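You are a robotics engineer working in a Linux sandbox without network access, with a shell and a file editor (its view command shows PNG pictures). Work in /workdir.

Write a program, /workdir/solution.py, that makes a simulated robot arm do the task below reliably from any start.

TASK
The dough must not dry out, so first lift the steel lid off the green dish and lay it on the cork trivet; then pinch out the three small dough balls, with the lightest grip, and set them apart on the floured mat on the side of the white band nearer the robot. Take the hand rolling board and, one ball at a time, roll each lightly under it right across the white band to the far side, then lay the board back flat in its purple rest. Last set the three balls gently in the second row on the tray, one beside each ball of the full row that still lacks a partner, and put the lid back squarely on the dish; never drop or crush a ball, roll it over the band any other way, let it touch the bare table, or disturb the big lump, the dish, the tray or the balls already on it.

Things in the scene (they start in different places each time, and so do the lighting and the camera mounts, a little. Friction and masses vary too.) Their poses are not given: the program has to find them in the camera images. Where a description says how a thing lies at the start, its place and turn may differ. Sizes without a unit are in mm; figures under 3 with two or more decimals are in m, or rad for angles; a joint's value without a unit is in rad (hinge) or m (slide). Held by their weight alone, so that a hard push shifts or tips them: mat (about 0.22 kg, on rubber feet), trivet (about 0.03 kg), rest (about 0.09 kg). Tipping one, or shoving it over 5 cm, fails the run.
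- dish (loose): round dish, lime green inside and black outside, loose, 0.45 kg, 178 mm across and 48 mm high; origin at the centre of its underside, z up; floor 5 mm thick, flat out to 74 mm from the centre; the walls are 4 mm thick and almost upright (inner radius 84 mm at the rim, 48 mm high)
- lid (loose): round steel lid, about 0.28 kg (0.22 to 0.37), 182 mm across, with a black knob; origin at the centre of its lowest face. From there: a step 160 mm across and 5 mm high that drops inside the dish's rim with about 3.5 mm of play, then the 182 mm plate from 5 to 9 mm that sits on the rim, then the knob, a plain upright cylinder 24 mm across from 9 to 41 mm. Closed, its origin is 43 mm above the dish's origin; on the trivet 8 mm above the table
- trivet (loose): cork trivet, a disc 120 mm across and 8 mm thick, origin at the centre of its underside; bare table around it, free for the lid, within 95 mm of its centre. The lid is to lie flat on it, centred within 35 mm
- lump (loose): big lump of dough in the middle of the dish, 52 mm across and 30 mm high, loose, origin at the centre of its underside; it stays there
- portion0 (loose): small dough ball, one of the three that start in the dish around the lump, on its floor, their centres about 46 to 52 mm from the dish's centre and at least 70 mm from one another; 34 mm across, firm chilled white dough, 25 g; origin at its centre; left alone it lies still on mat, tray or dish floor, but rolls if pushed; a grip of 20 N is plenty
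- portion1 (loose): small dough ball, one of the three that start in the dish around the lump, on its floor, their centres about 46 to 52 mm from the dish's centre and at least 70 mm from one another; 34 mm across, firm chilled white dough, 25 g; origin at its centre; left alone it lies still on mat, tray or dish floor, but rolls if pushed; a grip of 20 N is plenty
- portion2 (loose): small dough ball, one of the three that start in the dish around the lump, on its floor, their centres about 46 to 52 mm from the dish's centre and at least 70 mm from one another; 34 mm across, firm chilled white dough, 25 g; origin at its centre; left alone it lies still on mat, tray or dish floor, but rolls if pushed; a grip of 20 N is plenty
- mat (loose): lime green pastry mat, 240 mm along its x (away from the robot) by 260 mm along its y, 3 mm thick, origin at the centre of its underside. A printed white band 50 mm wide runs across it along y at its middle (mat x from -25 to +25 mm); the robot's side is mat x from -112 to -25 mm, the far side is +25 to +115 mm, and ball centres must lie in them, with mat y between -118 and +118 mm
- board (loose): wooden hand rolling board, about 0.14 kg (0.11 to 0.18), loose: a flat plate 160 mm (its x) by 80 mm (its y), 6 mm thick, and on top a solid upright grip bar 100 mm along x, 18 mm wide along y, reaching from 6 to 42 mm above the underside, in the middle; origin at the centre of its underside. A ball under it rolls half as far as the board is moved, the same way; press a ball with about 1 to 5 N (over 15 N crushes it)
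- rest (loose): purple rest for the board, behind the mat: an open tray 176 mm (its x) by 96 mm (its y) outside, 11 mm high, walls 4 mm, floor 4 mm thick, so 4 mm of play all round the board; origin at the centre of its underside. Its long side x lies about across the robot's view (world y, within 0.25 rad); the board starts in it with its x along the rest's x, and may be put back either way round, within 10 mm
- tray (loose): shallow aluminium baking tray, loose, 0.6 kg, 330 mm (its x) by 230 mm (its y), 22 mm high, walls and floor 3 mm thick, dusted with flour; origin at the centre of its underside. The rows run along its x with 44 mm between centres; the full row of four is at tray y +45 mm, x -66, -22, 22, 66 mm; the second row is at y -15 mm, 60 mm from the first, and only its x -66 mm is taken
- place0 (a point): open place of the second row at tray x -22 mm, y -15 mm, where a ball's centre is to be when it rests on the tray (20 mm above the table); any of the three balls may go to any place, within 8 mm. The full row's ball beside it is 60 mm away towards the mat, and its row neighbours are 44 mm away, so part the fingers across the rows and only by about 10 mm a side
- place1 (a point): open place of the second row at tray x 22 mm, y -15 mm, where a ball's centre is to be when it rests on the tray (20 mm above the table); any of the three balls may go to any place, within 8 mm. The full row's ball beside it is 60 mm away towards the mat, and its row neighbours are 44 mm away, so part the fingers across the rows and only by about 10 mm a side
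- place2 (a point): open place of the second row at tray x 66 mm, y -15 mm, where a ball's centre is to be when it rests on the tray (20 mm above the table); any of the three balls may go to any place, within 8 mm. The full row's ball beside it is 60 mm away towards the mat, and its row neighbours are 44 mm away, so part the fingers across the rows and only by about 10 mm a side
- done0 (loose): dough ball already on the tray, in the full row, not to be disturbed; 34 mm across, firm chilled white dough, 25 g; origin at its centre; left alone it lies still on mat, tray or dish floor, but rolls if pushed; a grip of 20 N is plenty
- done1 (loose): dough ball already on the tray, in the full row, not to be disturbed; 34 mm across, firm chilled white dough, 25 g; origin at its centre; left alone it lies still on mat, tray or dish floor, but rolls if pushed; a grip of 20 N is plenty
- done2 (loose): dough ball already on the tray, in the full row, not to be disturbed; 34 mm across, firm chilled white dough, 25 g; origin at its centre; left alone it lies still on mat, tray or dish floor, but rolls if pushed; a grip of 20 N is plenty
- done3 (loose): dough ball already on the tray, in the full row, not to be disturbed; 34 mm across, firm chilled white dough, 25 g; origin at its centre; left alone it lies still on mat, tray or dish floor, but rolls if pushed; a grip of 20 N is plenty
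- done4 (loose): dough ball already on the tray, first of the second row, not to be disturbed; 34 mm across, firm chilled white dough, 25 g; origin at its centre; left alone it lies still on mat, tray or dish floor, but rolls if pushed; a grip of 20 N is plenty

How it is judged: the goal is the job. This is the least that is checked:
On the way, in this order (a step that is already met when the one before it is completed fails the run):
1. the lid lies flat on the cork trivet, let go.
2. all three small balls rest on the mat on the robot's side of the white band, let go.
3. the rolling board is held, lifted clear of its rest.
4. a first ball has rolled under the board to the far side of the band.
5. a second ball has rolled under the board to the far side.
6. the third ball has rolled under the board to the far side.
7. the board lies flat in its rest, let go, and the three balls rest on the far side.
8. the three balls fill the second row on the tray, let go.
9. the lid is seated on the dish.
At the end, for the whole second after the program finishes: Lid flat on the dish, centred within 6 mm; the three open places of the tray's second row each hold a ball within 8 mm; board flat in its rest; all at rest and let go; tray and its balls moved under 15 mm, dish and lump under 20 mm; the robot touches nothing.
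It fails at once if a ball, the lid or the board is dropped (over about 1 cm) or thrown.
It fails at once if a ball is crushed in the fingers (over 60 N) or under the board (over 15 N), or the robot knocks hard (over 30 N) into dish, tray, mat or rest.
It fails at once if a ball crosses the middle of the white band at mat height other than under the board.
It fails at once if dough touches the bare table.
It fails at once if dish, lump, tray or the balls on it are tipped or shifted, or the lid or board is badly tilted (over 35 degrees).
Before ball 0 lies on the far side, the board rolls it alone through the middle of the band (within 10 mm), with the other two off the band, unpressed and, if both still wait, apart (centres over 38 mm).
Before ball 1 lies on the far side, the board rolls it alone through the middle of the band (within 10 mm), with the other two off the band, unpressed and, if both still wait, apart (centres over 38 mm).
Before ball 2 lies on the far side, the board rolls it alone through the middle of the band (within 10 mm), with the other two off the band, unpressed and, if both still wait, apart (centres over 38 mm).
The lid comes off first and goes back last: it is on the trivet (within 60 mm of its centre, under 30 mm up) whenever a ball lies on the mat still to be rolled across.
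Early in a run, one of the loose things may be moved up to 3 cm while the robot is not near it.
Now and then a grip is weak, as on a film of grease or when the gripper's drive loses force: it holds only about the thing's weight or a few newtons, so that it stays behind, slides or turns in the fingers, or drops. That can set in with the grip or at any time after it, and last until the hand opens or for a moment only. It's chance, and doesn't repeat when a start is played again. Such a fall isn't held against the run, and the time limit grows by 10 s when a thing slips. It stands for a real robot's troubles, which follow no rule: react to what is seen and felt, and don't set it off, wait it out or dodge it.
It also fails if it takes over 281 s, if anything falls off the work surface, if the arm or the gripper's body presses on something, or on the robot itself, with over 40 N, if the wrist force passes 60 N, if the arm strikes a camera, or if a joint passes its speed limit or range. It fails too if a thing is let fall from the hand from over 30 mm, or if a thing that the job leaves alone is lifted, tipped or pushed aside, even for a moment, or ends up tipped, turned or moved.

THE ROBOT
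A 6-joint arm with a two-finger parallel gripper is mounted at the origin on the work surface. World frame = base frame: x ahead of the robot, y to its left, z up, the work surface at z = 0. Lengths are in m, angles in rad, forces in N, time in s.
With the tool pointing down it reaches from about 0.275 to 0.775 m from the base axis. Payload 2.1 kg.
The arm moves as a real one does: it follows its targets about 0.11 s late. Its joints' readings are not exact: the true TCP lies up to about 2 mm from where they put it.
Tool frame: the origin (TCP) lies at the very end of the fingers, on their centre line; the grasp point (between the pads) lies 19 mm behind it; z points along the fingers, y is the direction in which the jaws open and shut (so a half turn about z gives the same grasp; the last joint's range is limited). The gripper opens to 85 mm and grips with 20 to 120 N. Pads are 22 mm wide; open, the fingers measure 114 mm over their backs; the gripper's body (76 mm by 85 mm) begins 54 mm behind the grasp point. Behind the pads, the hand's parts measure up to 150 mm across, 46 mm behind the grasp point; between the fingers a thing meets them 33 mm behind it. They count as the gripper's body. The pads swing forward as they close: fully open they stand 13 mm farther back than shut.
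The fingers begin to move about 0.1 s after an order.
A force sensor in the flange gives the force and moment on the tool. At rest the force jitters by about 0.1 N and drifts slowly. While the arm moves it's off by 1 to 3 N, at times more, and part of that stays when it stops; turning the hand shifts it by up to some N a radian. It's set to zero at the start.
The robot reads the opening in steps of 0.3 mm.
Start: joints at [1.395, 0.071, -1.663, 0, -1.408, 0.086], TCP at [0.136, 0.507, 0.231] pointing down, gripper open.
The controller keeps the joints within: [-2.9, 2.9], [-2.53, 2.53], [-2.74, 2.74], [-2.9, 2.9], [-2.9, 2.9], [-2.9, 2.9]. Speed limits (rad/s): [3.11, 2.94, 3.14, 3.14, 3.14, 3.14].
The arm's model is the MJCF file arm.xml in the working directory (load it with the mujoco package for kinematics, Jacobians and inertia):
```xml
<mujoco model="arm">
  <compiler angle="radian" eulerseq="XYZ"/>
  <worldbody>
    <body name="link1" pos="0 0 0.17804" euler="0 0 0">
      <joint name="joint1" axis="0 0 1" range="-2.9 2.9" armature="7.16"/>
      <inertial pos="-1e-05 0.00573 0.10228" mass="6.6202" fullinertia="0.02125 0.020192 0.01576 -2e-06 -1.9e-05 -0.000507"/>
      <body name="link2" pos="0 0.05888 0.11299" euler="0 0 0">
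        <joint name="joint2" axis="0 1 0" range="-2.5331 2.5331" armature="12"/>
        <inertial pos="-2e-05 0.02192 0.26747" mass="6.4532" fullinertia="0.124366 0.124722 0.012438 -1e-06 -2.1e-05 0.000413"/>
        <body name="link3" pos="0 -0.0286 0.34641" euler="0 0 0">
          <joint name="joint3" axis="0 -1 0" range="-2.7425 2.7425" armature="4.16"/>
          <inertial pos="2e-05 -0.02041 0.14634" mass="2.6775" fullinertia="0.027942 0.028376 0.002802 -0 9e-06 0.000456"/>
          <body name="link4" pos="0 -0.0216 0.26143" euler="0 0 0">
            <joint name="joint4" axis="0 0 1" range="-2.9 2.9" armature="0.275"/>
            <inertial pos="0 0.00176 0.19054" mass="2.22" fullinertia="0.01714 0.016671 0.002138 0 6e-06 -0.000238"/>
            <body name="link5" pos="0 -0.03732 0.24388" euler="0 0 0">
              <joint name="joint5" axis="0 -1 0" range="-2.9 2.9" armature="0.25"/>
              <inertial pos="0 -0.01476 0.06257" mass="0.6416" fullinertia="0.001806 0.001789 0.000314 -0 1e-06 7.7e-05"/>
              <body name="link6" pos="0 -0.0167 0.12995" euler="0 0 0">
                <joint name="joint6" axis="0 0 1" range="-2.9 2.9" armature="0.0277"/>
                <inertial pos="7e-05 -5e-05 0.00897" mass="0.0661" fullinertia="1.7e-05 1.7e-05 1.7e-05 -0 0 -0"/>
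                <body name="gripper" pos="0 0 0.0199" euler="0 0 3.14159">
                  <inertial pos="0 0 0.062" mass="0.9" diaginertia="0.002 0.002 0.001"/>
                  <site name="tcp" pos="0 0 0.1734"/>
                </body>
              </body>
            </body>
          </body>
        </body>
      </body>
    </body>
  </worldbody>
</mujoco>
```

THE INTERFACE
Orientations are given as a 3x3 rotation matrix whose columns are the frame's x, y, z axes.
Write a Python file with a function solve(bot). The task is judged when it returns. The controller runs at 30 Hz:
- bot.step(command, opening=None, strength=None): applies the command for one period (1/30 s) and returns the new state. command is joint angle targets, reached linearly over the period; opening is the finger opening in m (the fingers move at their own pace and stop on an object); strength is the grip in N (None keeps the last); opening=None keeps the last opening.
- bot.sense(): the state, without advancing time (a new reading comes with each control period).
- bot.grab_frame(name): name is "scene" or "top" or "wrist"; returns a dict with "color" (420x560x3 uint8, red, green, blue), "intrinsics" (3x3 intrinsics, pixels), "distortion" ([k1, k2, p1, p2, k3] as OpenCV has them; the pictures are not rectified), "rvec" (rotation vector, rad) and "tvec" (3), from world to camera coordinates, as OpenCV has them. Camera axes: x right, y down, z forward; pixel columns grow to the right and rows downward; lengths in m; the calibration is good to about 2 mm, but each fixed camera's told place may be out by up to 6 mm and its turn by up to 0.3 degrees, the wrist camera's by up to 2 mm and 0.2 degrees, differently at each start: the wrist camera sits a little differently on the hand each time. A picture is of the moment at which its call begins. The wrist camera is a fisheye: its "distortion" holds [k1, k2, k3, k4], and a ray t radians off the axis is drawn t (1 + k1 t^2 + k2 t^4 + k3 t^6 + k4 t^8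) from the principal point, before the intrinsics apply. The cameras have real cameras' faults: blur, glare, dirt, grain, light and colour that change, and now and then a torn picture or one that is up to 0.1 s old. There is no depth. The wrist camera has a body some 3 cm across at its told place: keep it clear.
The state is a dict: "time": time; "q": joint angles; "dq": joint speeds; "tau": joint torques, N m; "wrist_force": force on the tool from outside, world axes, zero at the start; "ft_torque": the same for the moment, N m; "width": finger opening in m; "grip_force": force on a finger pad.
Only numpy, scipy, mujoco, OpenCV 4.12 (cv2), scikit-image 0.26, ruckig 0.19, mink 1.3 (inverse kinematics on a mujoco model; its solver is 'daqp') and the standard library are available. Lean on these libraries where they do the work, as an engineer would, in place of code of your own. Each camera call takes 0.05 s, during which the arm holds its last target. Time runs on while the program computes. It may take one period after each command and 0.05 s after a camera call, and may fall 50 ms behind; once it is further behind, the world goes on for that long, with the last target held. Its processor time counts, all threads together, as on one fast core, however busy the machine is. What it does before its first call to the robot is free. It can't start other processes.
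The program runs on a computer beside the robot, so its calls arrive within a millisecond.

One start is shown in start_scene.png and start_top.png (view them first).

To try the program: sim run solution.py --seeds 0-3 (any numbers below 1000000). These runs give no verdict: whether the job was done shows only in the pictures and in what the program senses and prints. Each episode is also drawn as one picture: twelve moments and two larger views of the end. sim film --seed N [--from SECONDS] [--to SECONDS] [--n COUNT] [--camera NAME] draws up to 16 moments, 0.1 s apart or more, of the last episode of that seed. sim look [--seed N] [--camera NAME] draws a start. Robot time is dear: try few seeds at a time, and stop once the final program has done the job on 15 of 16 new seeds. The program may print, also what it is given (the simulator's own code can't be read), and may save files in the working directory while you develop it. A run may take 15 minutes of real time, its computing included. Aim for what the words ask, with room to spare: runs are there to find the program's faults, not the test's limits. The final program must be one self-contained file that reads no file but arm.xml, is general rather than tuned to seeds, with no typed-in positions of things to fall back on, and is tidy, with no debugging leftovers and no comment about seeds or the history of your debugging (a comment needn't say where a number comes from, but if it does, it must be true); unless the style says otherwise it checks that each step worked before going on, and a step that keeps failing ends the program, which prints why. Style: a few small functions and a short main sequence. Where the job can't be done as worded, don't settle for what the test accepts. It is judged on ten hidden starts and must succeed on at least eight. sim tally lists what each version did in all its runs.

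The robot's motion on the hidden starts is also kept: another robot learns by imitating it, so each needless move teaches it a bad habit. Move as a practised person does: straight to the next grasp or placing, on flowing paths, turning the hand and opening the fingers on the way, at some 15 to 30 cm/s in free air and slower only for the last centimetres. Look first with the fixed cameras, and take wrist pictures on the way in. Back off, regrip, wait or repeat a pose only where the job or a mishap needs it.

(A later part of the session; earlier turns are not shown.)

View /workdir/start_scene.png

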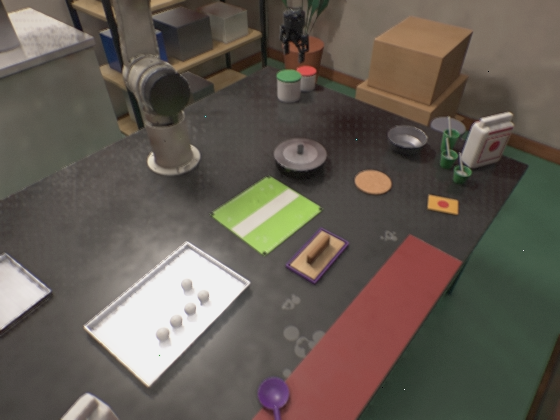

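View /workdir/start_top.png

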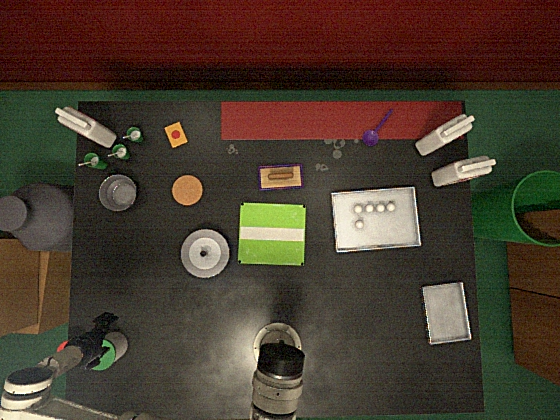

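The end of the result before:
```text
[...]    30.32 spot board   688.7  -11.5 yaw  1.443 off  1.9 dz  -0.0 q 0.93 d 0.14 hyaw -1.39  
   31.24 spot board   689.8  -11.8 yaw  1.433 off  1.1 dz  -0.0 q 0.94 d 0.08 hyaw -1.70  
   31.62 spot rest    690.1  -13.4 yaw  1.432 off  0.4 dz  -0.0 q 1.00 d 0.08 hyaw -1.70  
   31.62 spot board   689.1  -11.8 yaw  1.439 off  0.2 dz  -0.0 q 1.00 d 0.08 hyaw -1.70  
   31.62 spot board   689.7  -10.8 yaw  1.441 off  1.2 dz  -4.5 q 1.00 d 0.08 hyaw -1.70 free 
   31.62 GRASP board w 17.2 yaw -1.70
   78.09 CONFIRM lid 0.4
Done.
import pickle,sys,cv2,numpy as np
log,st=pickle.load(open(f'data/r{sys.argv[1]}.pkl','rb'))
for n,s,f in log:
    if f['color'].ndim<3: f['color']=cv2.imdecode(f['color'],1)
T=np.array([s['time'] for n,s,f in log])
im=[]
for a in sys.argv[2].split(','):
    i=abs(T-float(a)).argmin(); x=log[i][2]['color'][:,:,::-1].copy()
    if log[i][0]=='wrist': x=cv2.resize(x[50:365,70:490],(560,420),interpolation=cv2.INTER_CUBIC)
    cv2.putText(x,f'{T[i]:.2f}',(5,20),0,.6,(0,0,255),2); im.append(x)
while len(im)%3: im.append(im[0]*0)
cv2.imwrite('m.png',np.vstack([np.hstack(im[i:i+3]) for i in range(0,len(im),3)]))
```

```bash
cd /workdir && python3 - <<'EOF'
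import sys; sys.path.insert(0,'dev')
from ed import Ed
e=Ed()
e.rep('''def yaw_range(*places):''','''def clear_of(xy, discs, margin):
    return np.all([abs(xy - centre) > radius + margin for centre, radius in discs], 0)


def yaw_range(*places):''')
e.rep('''        self.sightings = []
''','''        self.sightings = []
        self.likely = lambda xy: 1  # where it is worth searching for
''')
e.rep('''cell, [level])
''','''cell, [level], self.likely)
''')
e.rep('''            return np.all([in_reach(xy), *(abs(xy - other.pose.xy) > 0.16 for other in self.things)], 0)
''','''            return in_reach(xy) & clear_of(xy, [(other.pose.xy, 0) for other in self.things], 0.16)
''')
e.rep('''            apart = [abs(xy - ball.pose.xy) > 0.06 for ball in self.balls]
            return np.all([abs(abs(xy - centre.xy) - 0.049) < 0.01, *apart], 0)
''','''            apart = clear_of(xy, [(ball.pose.xy, 0) for ball in self.balls], 0.06)
            return apart & (abs(abs(xy - centre.xy) - 0.049) < 0.01)
''')
e.rep('''            self.balls.append(Thing("ball", BALL, pose, PINCH))
''','''            self.add_ball(pose)

    def add_ball(self, pose):
        ball = Thing("ball", BALL, pose, PINCH)
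        ball.likely = lambda xy: clear_of(xy, self.dough_around(ball), 0.008)  # other dough looks just like it
        self.balls.append(ball)
''')
e.rep('''            pose, _ = search(BALL, views, centre, 0.06, 0, 0.003, likely=likely)
            self.add_ball(pose)
''','''            self.add_ball(search(BALL, views, centre, 0.06, 0, 0.003, likely=likely)[0])
''')
e.rep('''            return np.all([in_reach(xy), *(abs(xy - at) > radius + 0.012 for at, radius in known)], 0)
''','''            return in_reach(xy) & clear_of(xy, known, 0.012)
''')
e.save()
EOF
awk 'length>120{print FILENAME": "FNR}' solution.py
cat > dev/t13.py <<'EOF'
from lib import *
for r in sys.argv[1:]:
    vs,st=load(r); fixed=[i for i,v in enumerate(vs) if v[1]=='top']
    tb=Table([vs[fixed[0]][2],vs[fixed[0]+1][2]])
    L=[l.split() for l in open(f'data/r{r}.txt')]
    l=[x for x in L if x[1:3]==['spot','lid'] and float(x[0])<3.3][-1]
    tb.dish.put(Pose(complex(float(l[3]),float(l[4]))/1e3,0,0))
    k=[i for i in fixed if vs[i][0]>float([x for x in L if 'CONFIRM' in x][0][0])-.1][0]
    tb.find_balls([vs[k][2],vs[k+1][2]])
    print(r,'dish',np.round(tb.dish.pose.xy*1e3),'fixed',[np.round(b.pose.xy*1e3) for b in tb.balls])
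    for t,n,v in vs[k+2:k+8]:
        tb.dish.look(v); a=[int(b.look(v)) for b in tb.balls[::-1]][::-1]
        print('  %.2f'%t,a,[f'{b.pose.xy*1e3:.0f}' for b in tb.balls])
EOF
python3 dev/t13.py 202 100 101 103 14 8
```

```text
202 dish (373+305j) fixed [np.complex128(376+353j), np.complex128(334+278j), np.complex128(421+284j)]
  6.66 [1, 0, 0] ['377+356j', '334+278j', '421+284j']
  7.08 [1, 0, 1] ['375+355j', '334+278j', '418+285j']
  8.03 [1, 0, 0] ['375+353j', '334+278j', '418+285j']
  9.54 [0, 1, 1] ['375+353j', '338+278j', '419+284j']
  9.96 [0, 1, 1] ['375+353j', '339+276j', '421+282j']
  10.14 [0, 0, 1] ['375+353j', '339+276j', '422+281j']
100 dish (368+374j) fixed [np.complex128(407+413j), np.complex128(323+392j), np.complex128(377+320j)]
  6.13 [0, 1, 0] ['407+413j', '324+394j', '377+320j']
  6.55 [0, 0, 0] ['407+413j', '324+394j', '377+320j']
  6.73 [0, 0, 0] ['408+405j', '324+394j', '377+320j']
  6.95 [1, 0, 0] ['407+405j', '324+394j', '377+320j']
  7.80 [1, 0, 0] ['408+404j', '324+394j', '377+320j']
  8.95 [0, 0, 0] ['408+404j', '324+394j', '377+320j']
101 dish (386+291j) fixed [np.complex128(351+255j), np.complex128(374+339j), np.complex128(432+267j)]
  6.69 [0, 1, 0] ['351+255j', '377+340j', '432+267j']
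  7.11 [1, 1, 1] ['352+259j', '377+339j', '432+269j']
  8.12 [1, 1, 1] ['352+258j', '377+338j', '432+268j']
  9.28 [0, 1, 1] ['352+258j', '378+338j', '432+268j']
  9.69 [0, 1, 1] ['352+258j', '378+338j', '433+267j']
  11.11 [0, 1, 1] ['352+258j', '379+342j', '434+271j']
103 dish (380+262j) fixed [np.complex128(425+283j), np.complex128(362+220j), np.complex128(335+295j)]
  6.88 [0, 0, 0] ['425+283j', '362+220j', '335+295j']
  7.26 [0, 0, 0] ['425+283j', '362+220j', '335+295j']
  7.47 [0, 0, 0] ['427+271j', '362+220j', '335+295j']
  7.66 [1, 0, 0] ['427+270j', '362+220j', '335+295j']
  8.81 [1, 0, 0] ['425+270j', '362+220j', '335+295j']
  9.86 [0, 0, 0] ['425+270j', '362+220j', '335+295j']
14 dish (403+258j) fixed [np.complex128(361+234j), np.complex128(391+315j), np.complex128(448+249j)]
  10.60 [0, 0, 0] ['361+234j', '391+315j', '448+249j']
  11.02 [0, 0, 0] ['361+234j', '395+307j', '449+241j']
  11.20 [1, 1, 1] ['366+229j', '394+306j', '449+240j']
  12.35 [1, 1, 1] ['366+228j', '395+306j', '449+239j']
  13.43 [0, 1, 1] ['366+228j', '395+306j', '450+239j']
  13.82 [0, 1, 1] ['366+228j', '397+307j', '451+239j']
8 dish (403+342j) fixed [np.complex128(382+295j), np.complex128(391+384j), np.complex128(460+334j)]
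  6.47 [0, 1, 0] ['382+295j', '388+389j', '460+334j']
  6.86 [0, 1, 0] ['382+295j', '389+388j', '453+340j']
  7.08 [0, 1, 1] ['380+302j', '389+387j', '453+338j']
  7.26 [1, 1, 1] ['380+302j', '389+387j', '453+338j']
  8.11 [1, 1, 1] ['380+301j', '389+386j', '453+338j']
  8.96 [0, 1, 1] ['380+301j', '389+387j', '453+338j']
```

```bash
cd /workdir && md5sum solution.py; sim run solution.py --seeds 300-303
```

```text
11fac5cfb91a7d410827d1ae2960a6c6  solution.py
seed 300: ran (83.39 s, 0.34 s of it while the program computed)
  peaks (forces smoothed over 0.04 s; joint_speed as a share of its limit): {'wrist_N': 6.46, 'joint_speed': 0.62}
  printed:
    the board has shifted in the fingers
    roll_balls: a ball has yet to cross the band
    Done.
seed 301: ran (71.53 s, 0.33 s of it while the program computed)
  peaks (forces smoothed over 0.04 s; joint_speed as a share of its limit): {'wrist_N': 6.34, 'joint_speed': 0.68}
  printed:
    Done.
seed 302: ran (77.91 s, 0.34 s of it while the program computed)
  peaks (forces smoothed over 0.04 s; joint_speed as a share of its limit): {'wrist_N': 6.43, 'joint_speed': 0.69}
  printed:
    ball_to_mat: the ball slipped out of the fingers
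    Done.
seed 303: ran (82.45 s, 0.32 s of it while the program computed)
  peaks (forces smoothed over 0.04 s; joint_speed as a share of its limit): {'wrist_N': 15.35, 'joint_speed': 0.72}
  printed:
    the board has shifted in the fingers
    roll_balls: a ball has yet to cross the band
    Done.
seed 300 drawn, picture: /workdir/pics/film_56_300.png
seed 301 drawn, picture: /workdir/pics/film_56_301.png
seed 302 drawn, picture: /workdir/pics/film_56_302.png
seed 303 drawn, picture: /workdir/pics/film_56_303.png
4 run
```

View /workdir/pics/film_56_300.png

View /workdir/pics/film_56_301.png

View /workdir/pics/film_56_302.png

View /workdir/pics/film_56_303.png

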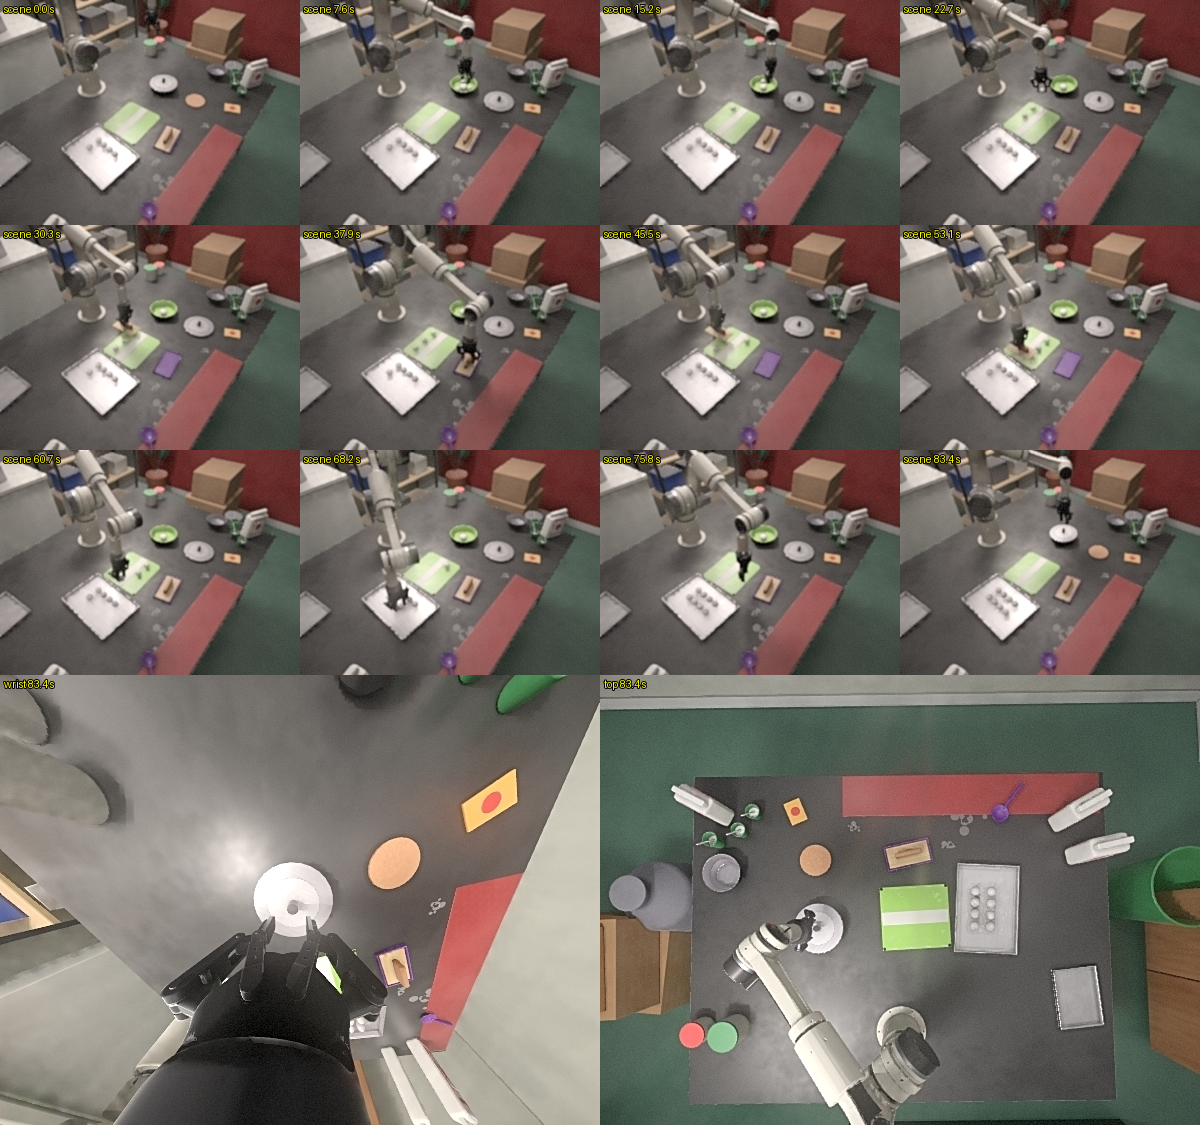

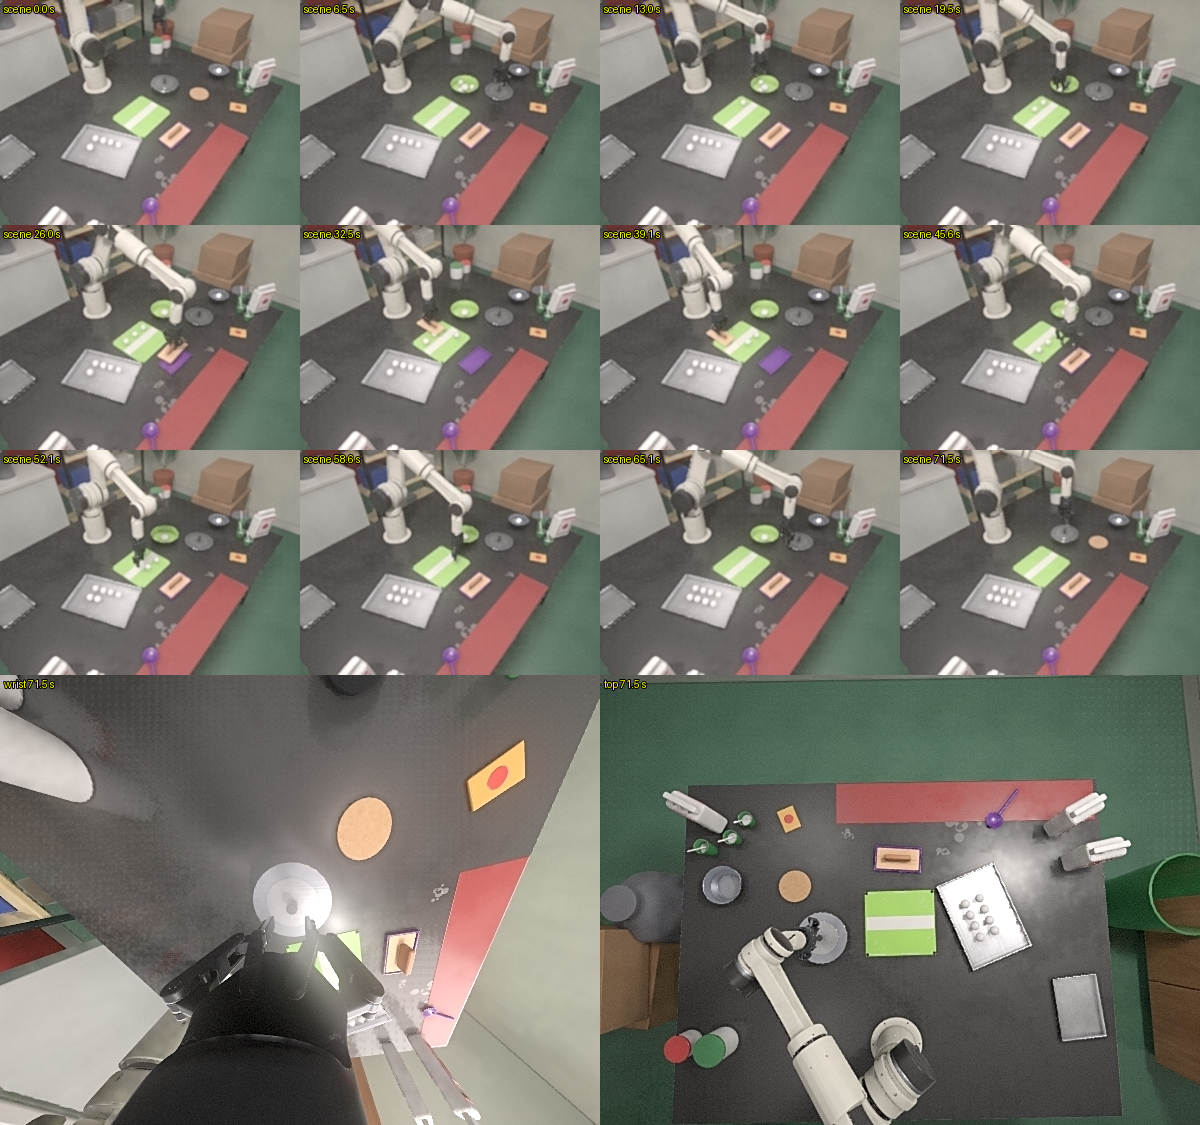

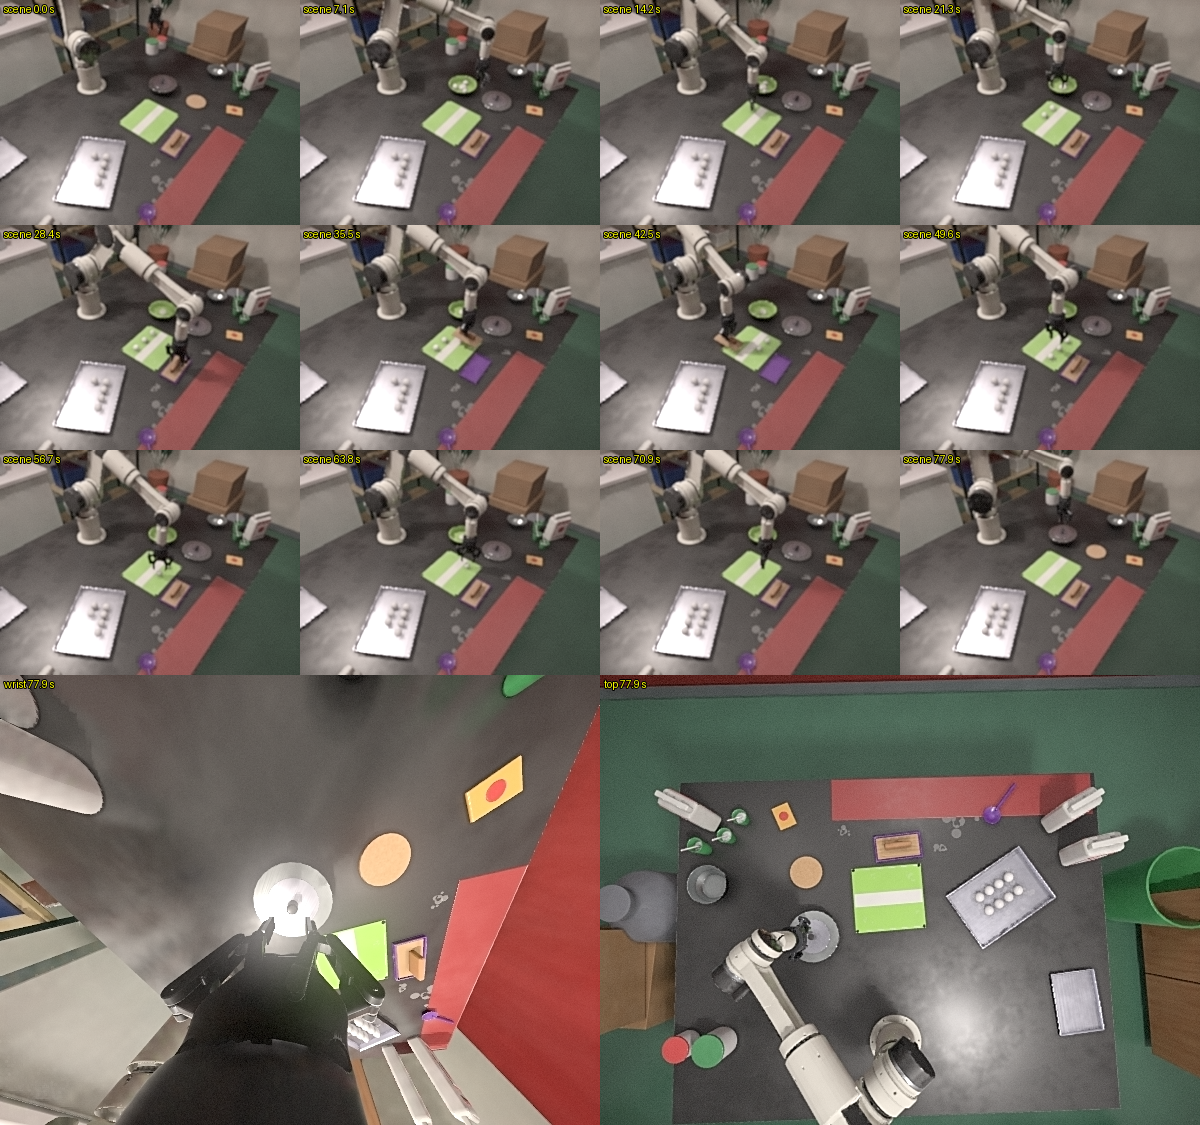

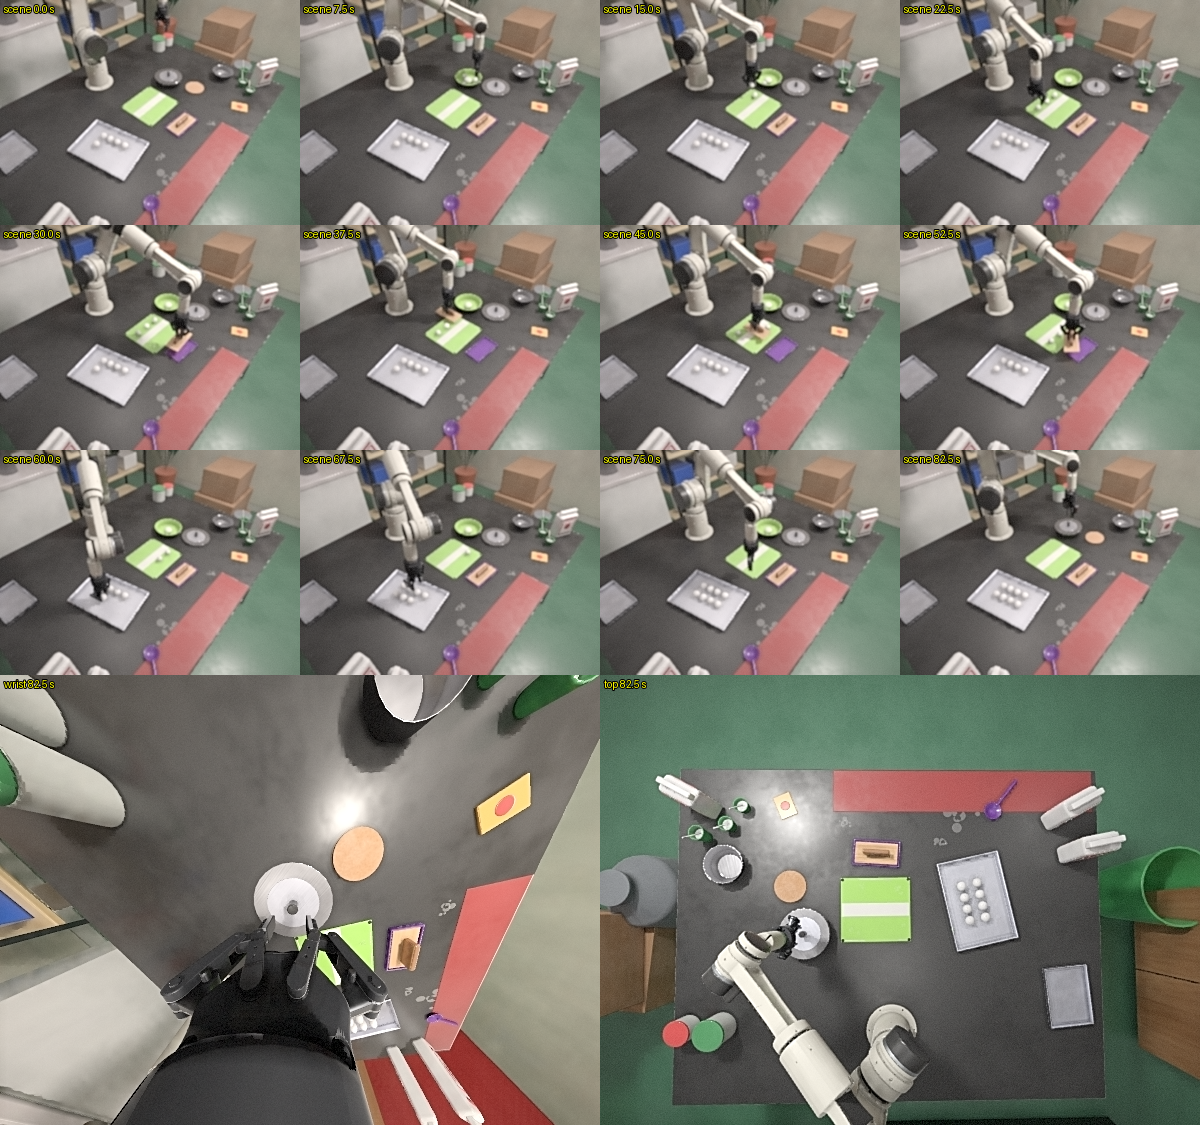

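```bash
cd /workdir && for r in 202 100 101 103 14 15 5 6 8; do echo "== $r"; grep -E "board.*free|GRASP board" data/r$r.txt | awk '{ if ($2=="GRASP") printf "| "; else printf "%s/%s(%s) ", $9,$11,$13} END{print ""}'; done; sim film --seed 300 --from 27 --to 39 --n 16 --camera wrist; sim film --seed 303 --from 25 --to 34 --n 16 --camera wrist
```

```text
== 202
1.2/-4.5(1.00) | 1.2/-4.2(1.00) 1.4/-4.0(1.00) 1.2/-3.9(1.00) 1.3/-4.3(1.00) 1.2/-4.0(1.00) 1.3/-4.2(0.99) 1.0/-3.6(1.00) 0.9/-4.3(1.00) 
== 100
0.9/-3.3(1.00) | 1.1/-3.7(1.00) 1.0/-4.5(1.00) 0.8/-3.3(1.00) 1.0/-4.0(1.00) 0.9/-3.0(1.00) 1.0/-4.1(1.00) 0.9/-3.4(1.00) 0.7/-3.0(1.00) 
== 101
0.7/-2.7(1.00) | 8.5/-2.9(0.98) 0.6/-2.4(1.00) | 0.6/-2.6(1.00) 0.6/-2.9(1.00) 0.4/-2.1(1.00) 0.5/-2.8(1.00) 0.4/-2.0(1.00) 0.5/-2.6(1.00) 0.2/-2.1(1.00) 0.4/-1.7(1.00) 
== 103
0.8/-3.2(1.00) | 0.8/-3.0(1.00) 1.0/-3.5(1.00) 0.8/-3.2(1.00) 1.0/-3.5(1.00) 0.8/-1.3(0.82) 1.0/-3.5(1.00) 0.7/-1.5(0.91) 0.7/-2.5(1.00) 
== 14
0.9/-3.4(1.00) | 3.4/-2.4(0.98) 0.8/-3.1(1.00) | 1.1/-3.2(0.98) 0.8/-3.2(1.00) | 0.5/-2.8(1.00) 0.7/-3.3(1.00) 0.5/-3.1(1.00) 0.6/-3.3(1.00) 0.5/-3.1(1.00) 0.6/-3.2(1.00) 0.5/-2.4(1.00) 0.6/-2.3(1.00) 
== 15
0.6/-2.4(1.00) | 7.6/-1.5(0.99) 0.1/-0.2(0.99) 0.7/1.8(0.94) 1.3/-1.1(0.97) 2.0/0.4(1.00) 0.0/-0.0(1.00) | 0.0/-0.6(1.00) 0.4/-0.7(1.00) 0.6/-2.3(1.00) | 0.3/-1.7(1.00) 0.7/-2.3(1.00) 0.3/-1.8(1.00) 0.6/-2.3(1.00) 0.4/-1.9(1.00) 0.6/-2.3(1.00) 0.2/-0.0(0.98) 0.3/-1.2(1.00) 
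== 5
1.2/-4.9(1.00) | 1.3/-4.4(1.00) 1.4/-4.5(1.00) 1.4/-4.1(1.00) 1.5/-4.4(1.00) 1.4/-4.0(1.00) 1.5/-4.5(1.00) 1.2/-3.8(1.00) 1.1/-4.2(1.00) 
== 6
0.7/-2.8(1.00) | 0.9/-2.0(1.00) 0.8/-2.6(1.00) 0.8/-2.6(1.00) 0.9/-3.0(1.00) 0.8/-2.9(1.00) 0.9/-2.9(1.00) 0.7/-2.2(0.99) 0.6/-2.3(1.00) 
== 8
0.8/-3.3(1.00) | 1.1/-3.0(1.00) 1.3/-3.3(1.00) 1.1/-3.3(1.00) 1.3/-3.6(1.00) 1.1/-3.2(1.00) 1.3/-3.5(1.00) 0.7/-2.2(1.00) 0.6/-2.2(1.00) 
picture: /workdir/pics/part_6_300.png
picture: /workdir/pics/part_7_303.png
```

View /workdir/pics/part_6_300.png

View /workdir/pics/part_7_303.png

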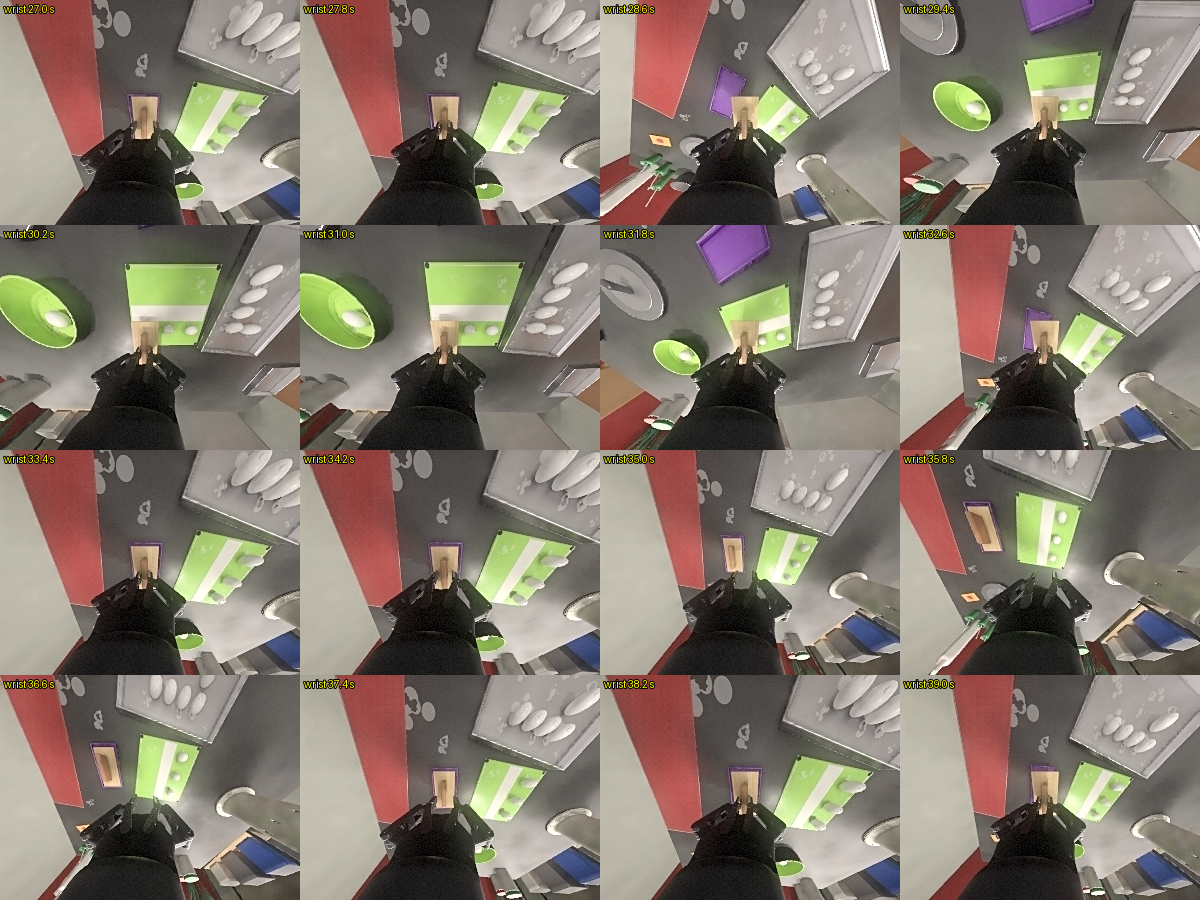

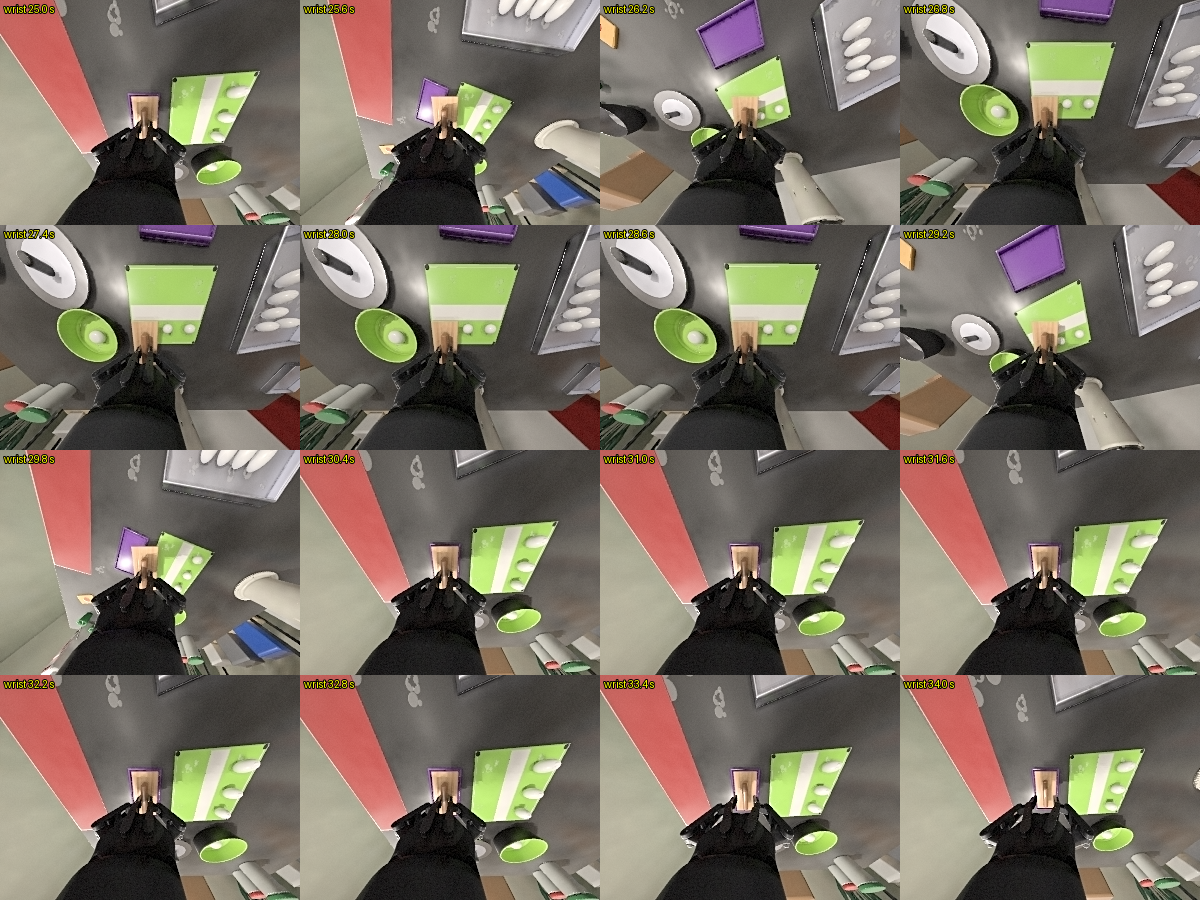

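```bash
cd /workdir && sim run solution.py --seeds 304-307
```

```text
seed 304: ran (58.31 s, 0.59 s of it while the program computed)
  peaks (forces smoothed over 0.04 s; joint_speed as a share of its limit): {'wrist_N': 59.33, 'joint_speed': 0.75}
  printed:
    roll_balls: the fingers met something on the way down to the board
    the board has shifted in the fingers
    the board caught on the rest
    the board caught on the rest
    the board has shifted in the fingers
    the board caught on the rest
    the board has shifted in the fingers
    the board caught on the rest
    the board has shifted in the fingers
    the board caught on the rest
    roll_balls: the board will not go into the rest
    the board has shifted in the fingers
    the board has shifted in the fingers
    the board caught on the rest
    the board caught on the rest
    the board has shifted in the fingers
    the board caught on the rest
    the board has shifted in the fingers
    the board caught on the rest
    the board has shifted in the fingers
    the board caught on the rest
    roll_balls: the board will not go into the rest
    the board has shifted in the fingers
    the board caught on the rest
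    the board caught on the rest
    the board caught on the rest
    the board has shifted in the fingers
    the board caught on the rest
    the board caught on the rest
    roll_balls: the board will not go into the rest
    the board has shifted in the fingers
    the board caught on the rest
    the board caught on the rest
    the board caught on the rest
    the board has shifted in the fingers
    the board caught on the rest
    the board caught on the rest
    roll_balls: the board will not go into the rest
    Stopped: roll_balls failed 5 times, last because the board will not go into the rest
seed 305: ran (77.45 s, 0.35 s of it while the program computed)
  peaks (forces smoothed over 0.04 s; joint_speed as a share of its limit): {'wrist_N': 6.2, 'joint_speed': 0.64}
  printed:
    Done.
seed 306: ran (82.51 s, 0.41 s of it while the program computed)
  peaks (forces smoothed over 0.04 s; joint_speed as a share of its limit): {'wrist_N': 6.49, 'joint_speed': 0.7}
  printed:
    roll_balls: a ball has yet to cross the band
    Done.
seed 307: ran (71.13 s, 0.38 s of it while the program computed)
  peaks (forces smoothed over 0.04 s; joint_speed as a share of its limit): {'wrist_N': 6.26, 'joint_speed': 0.64}
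  printed:
    Done.
seed 304 drawn, picture: /workdir/pics/film_60_304.png
seed 305 drawn, picture: /workdir/pics/film_60_305.png
seed 306 drawn, picture: /workdir/pics/film_60_306.png
seed 307 drawn, picture: /workdir/pics/film_60_307.png
4 run
```

View /workdir/pics/film_60_304.png

```bash
cd /workdir && sim film --seed 304 --from 22.5 --to 35 --n 16 --camera wrist; sim film --seed 306 --from 24 --to 50 --n 16 --camera wrist
```

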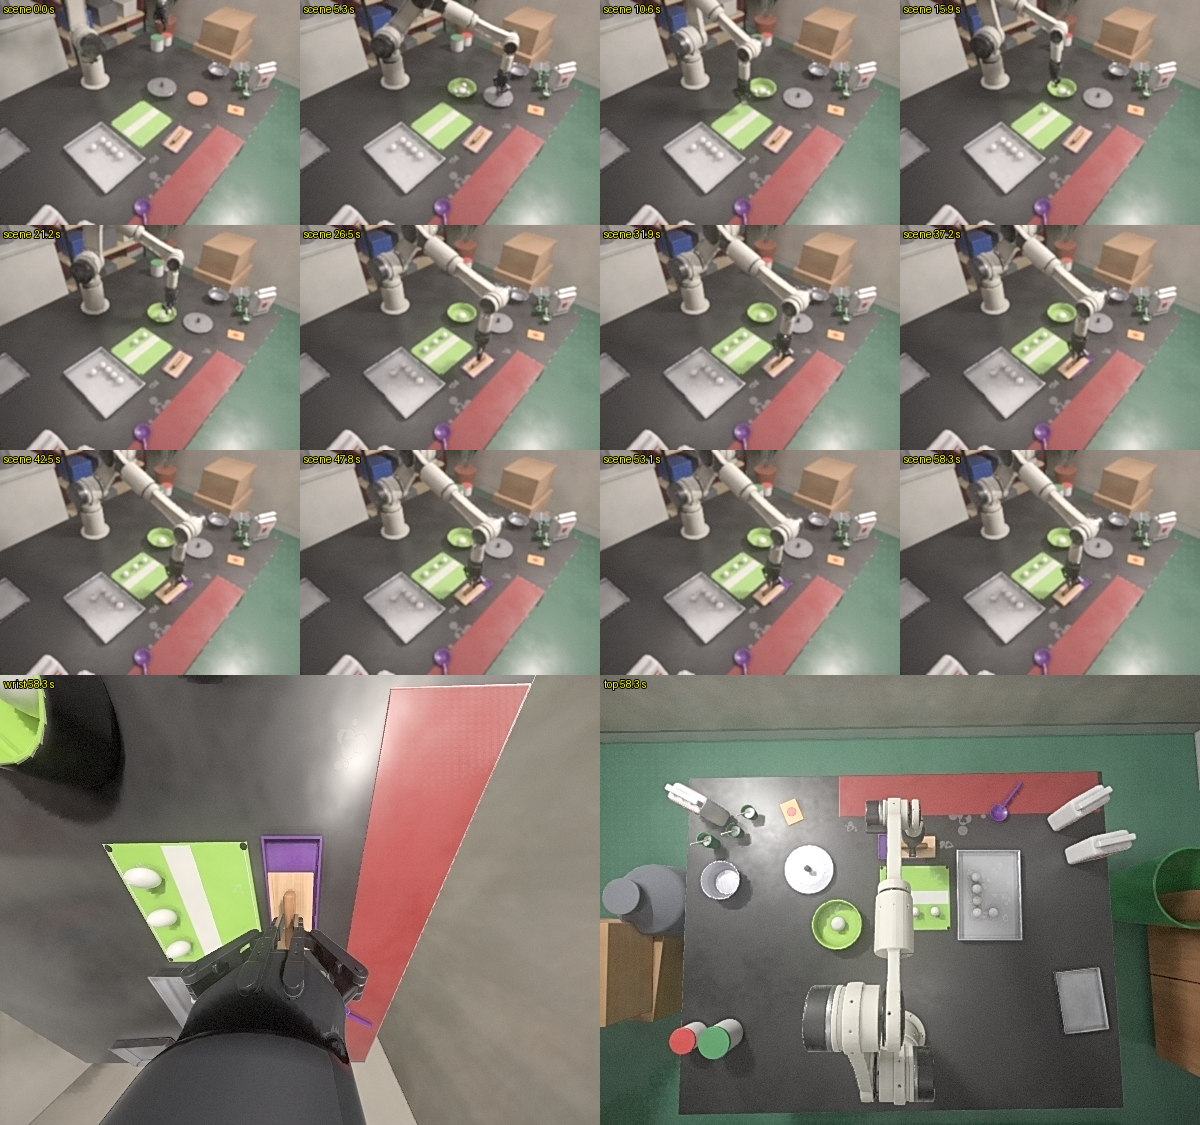

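```text
picture: /workdir/pics/part_8_304.png
picture: /workdir/pics/part_9_306.png
```

View /workdir/pics/part_8_304.png

View /workdir/pics/part_9_306.png

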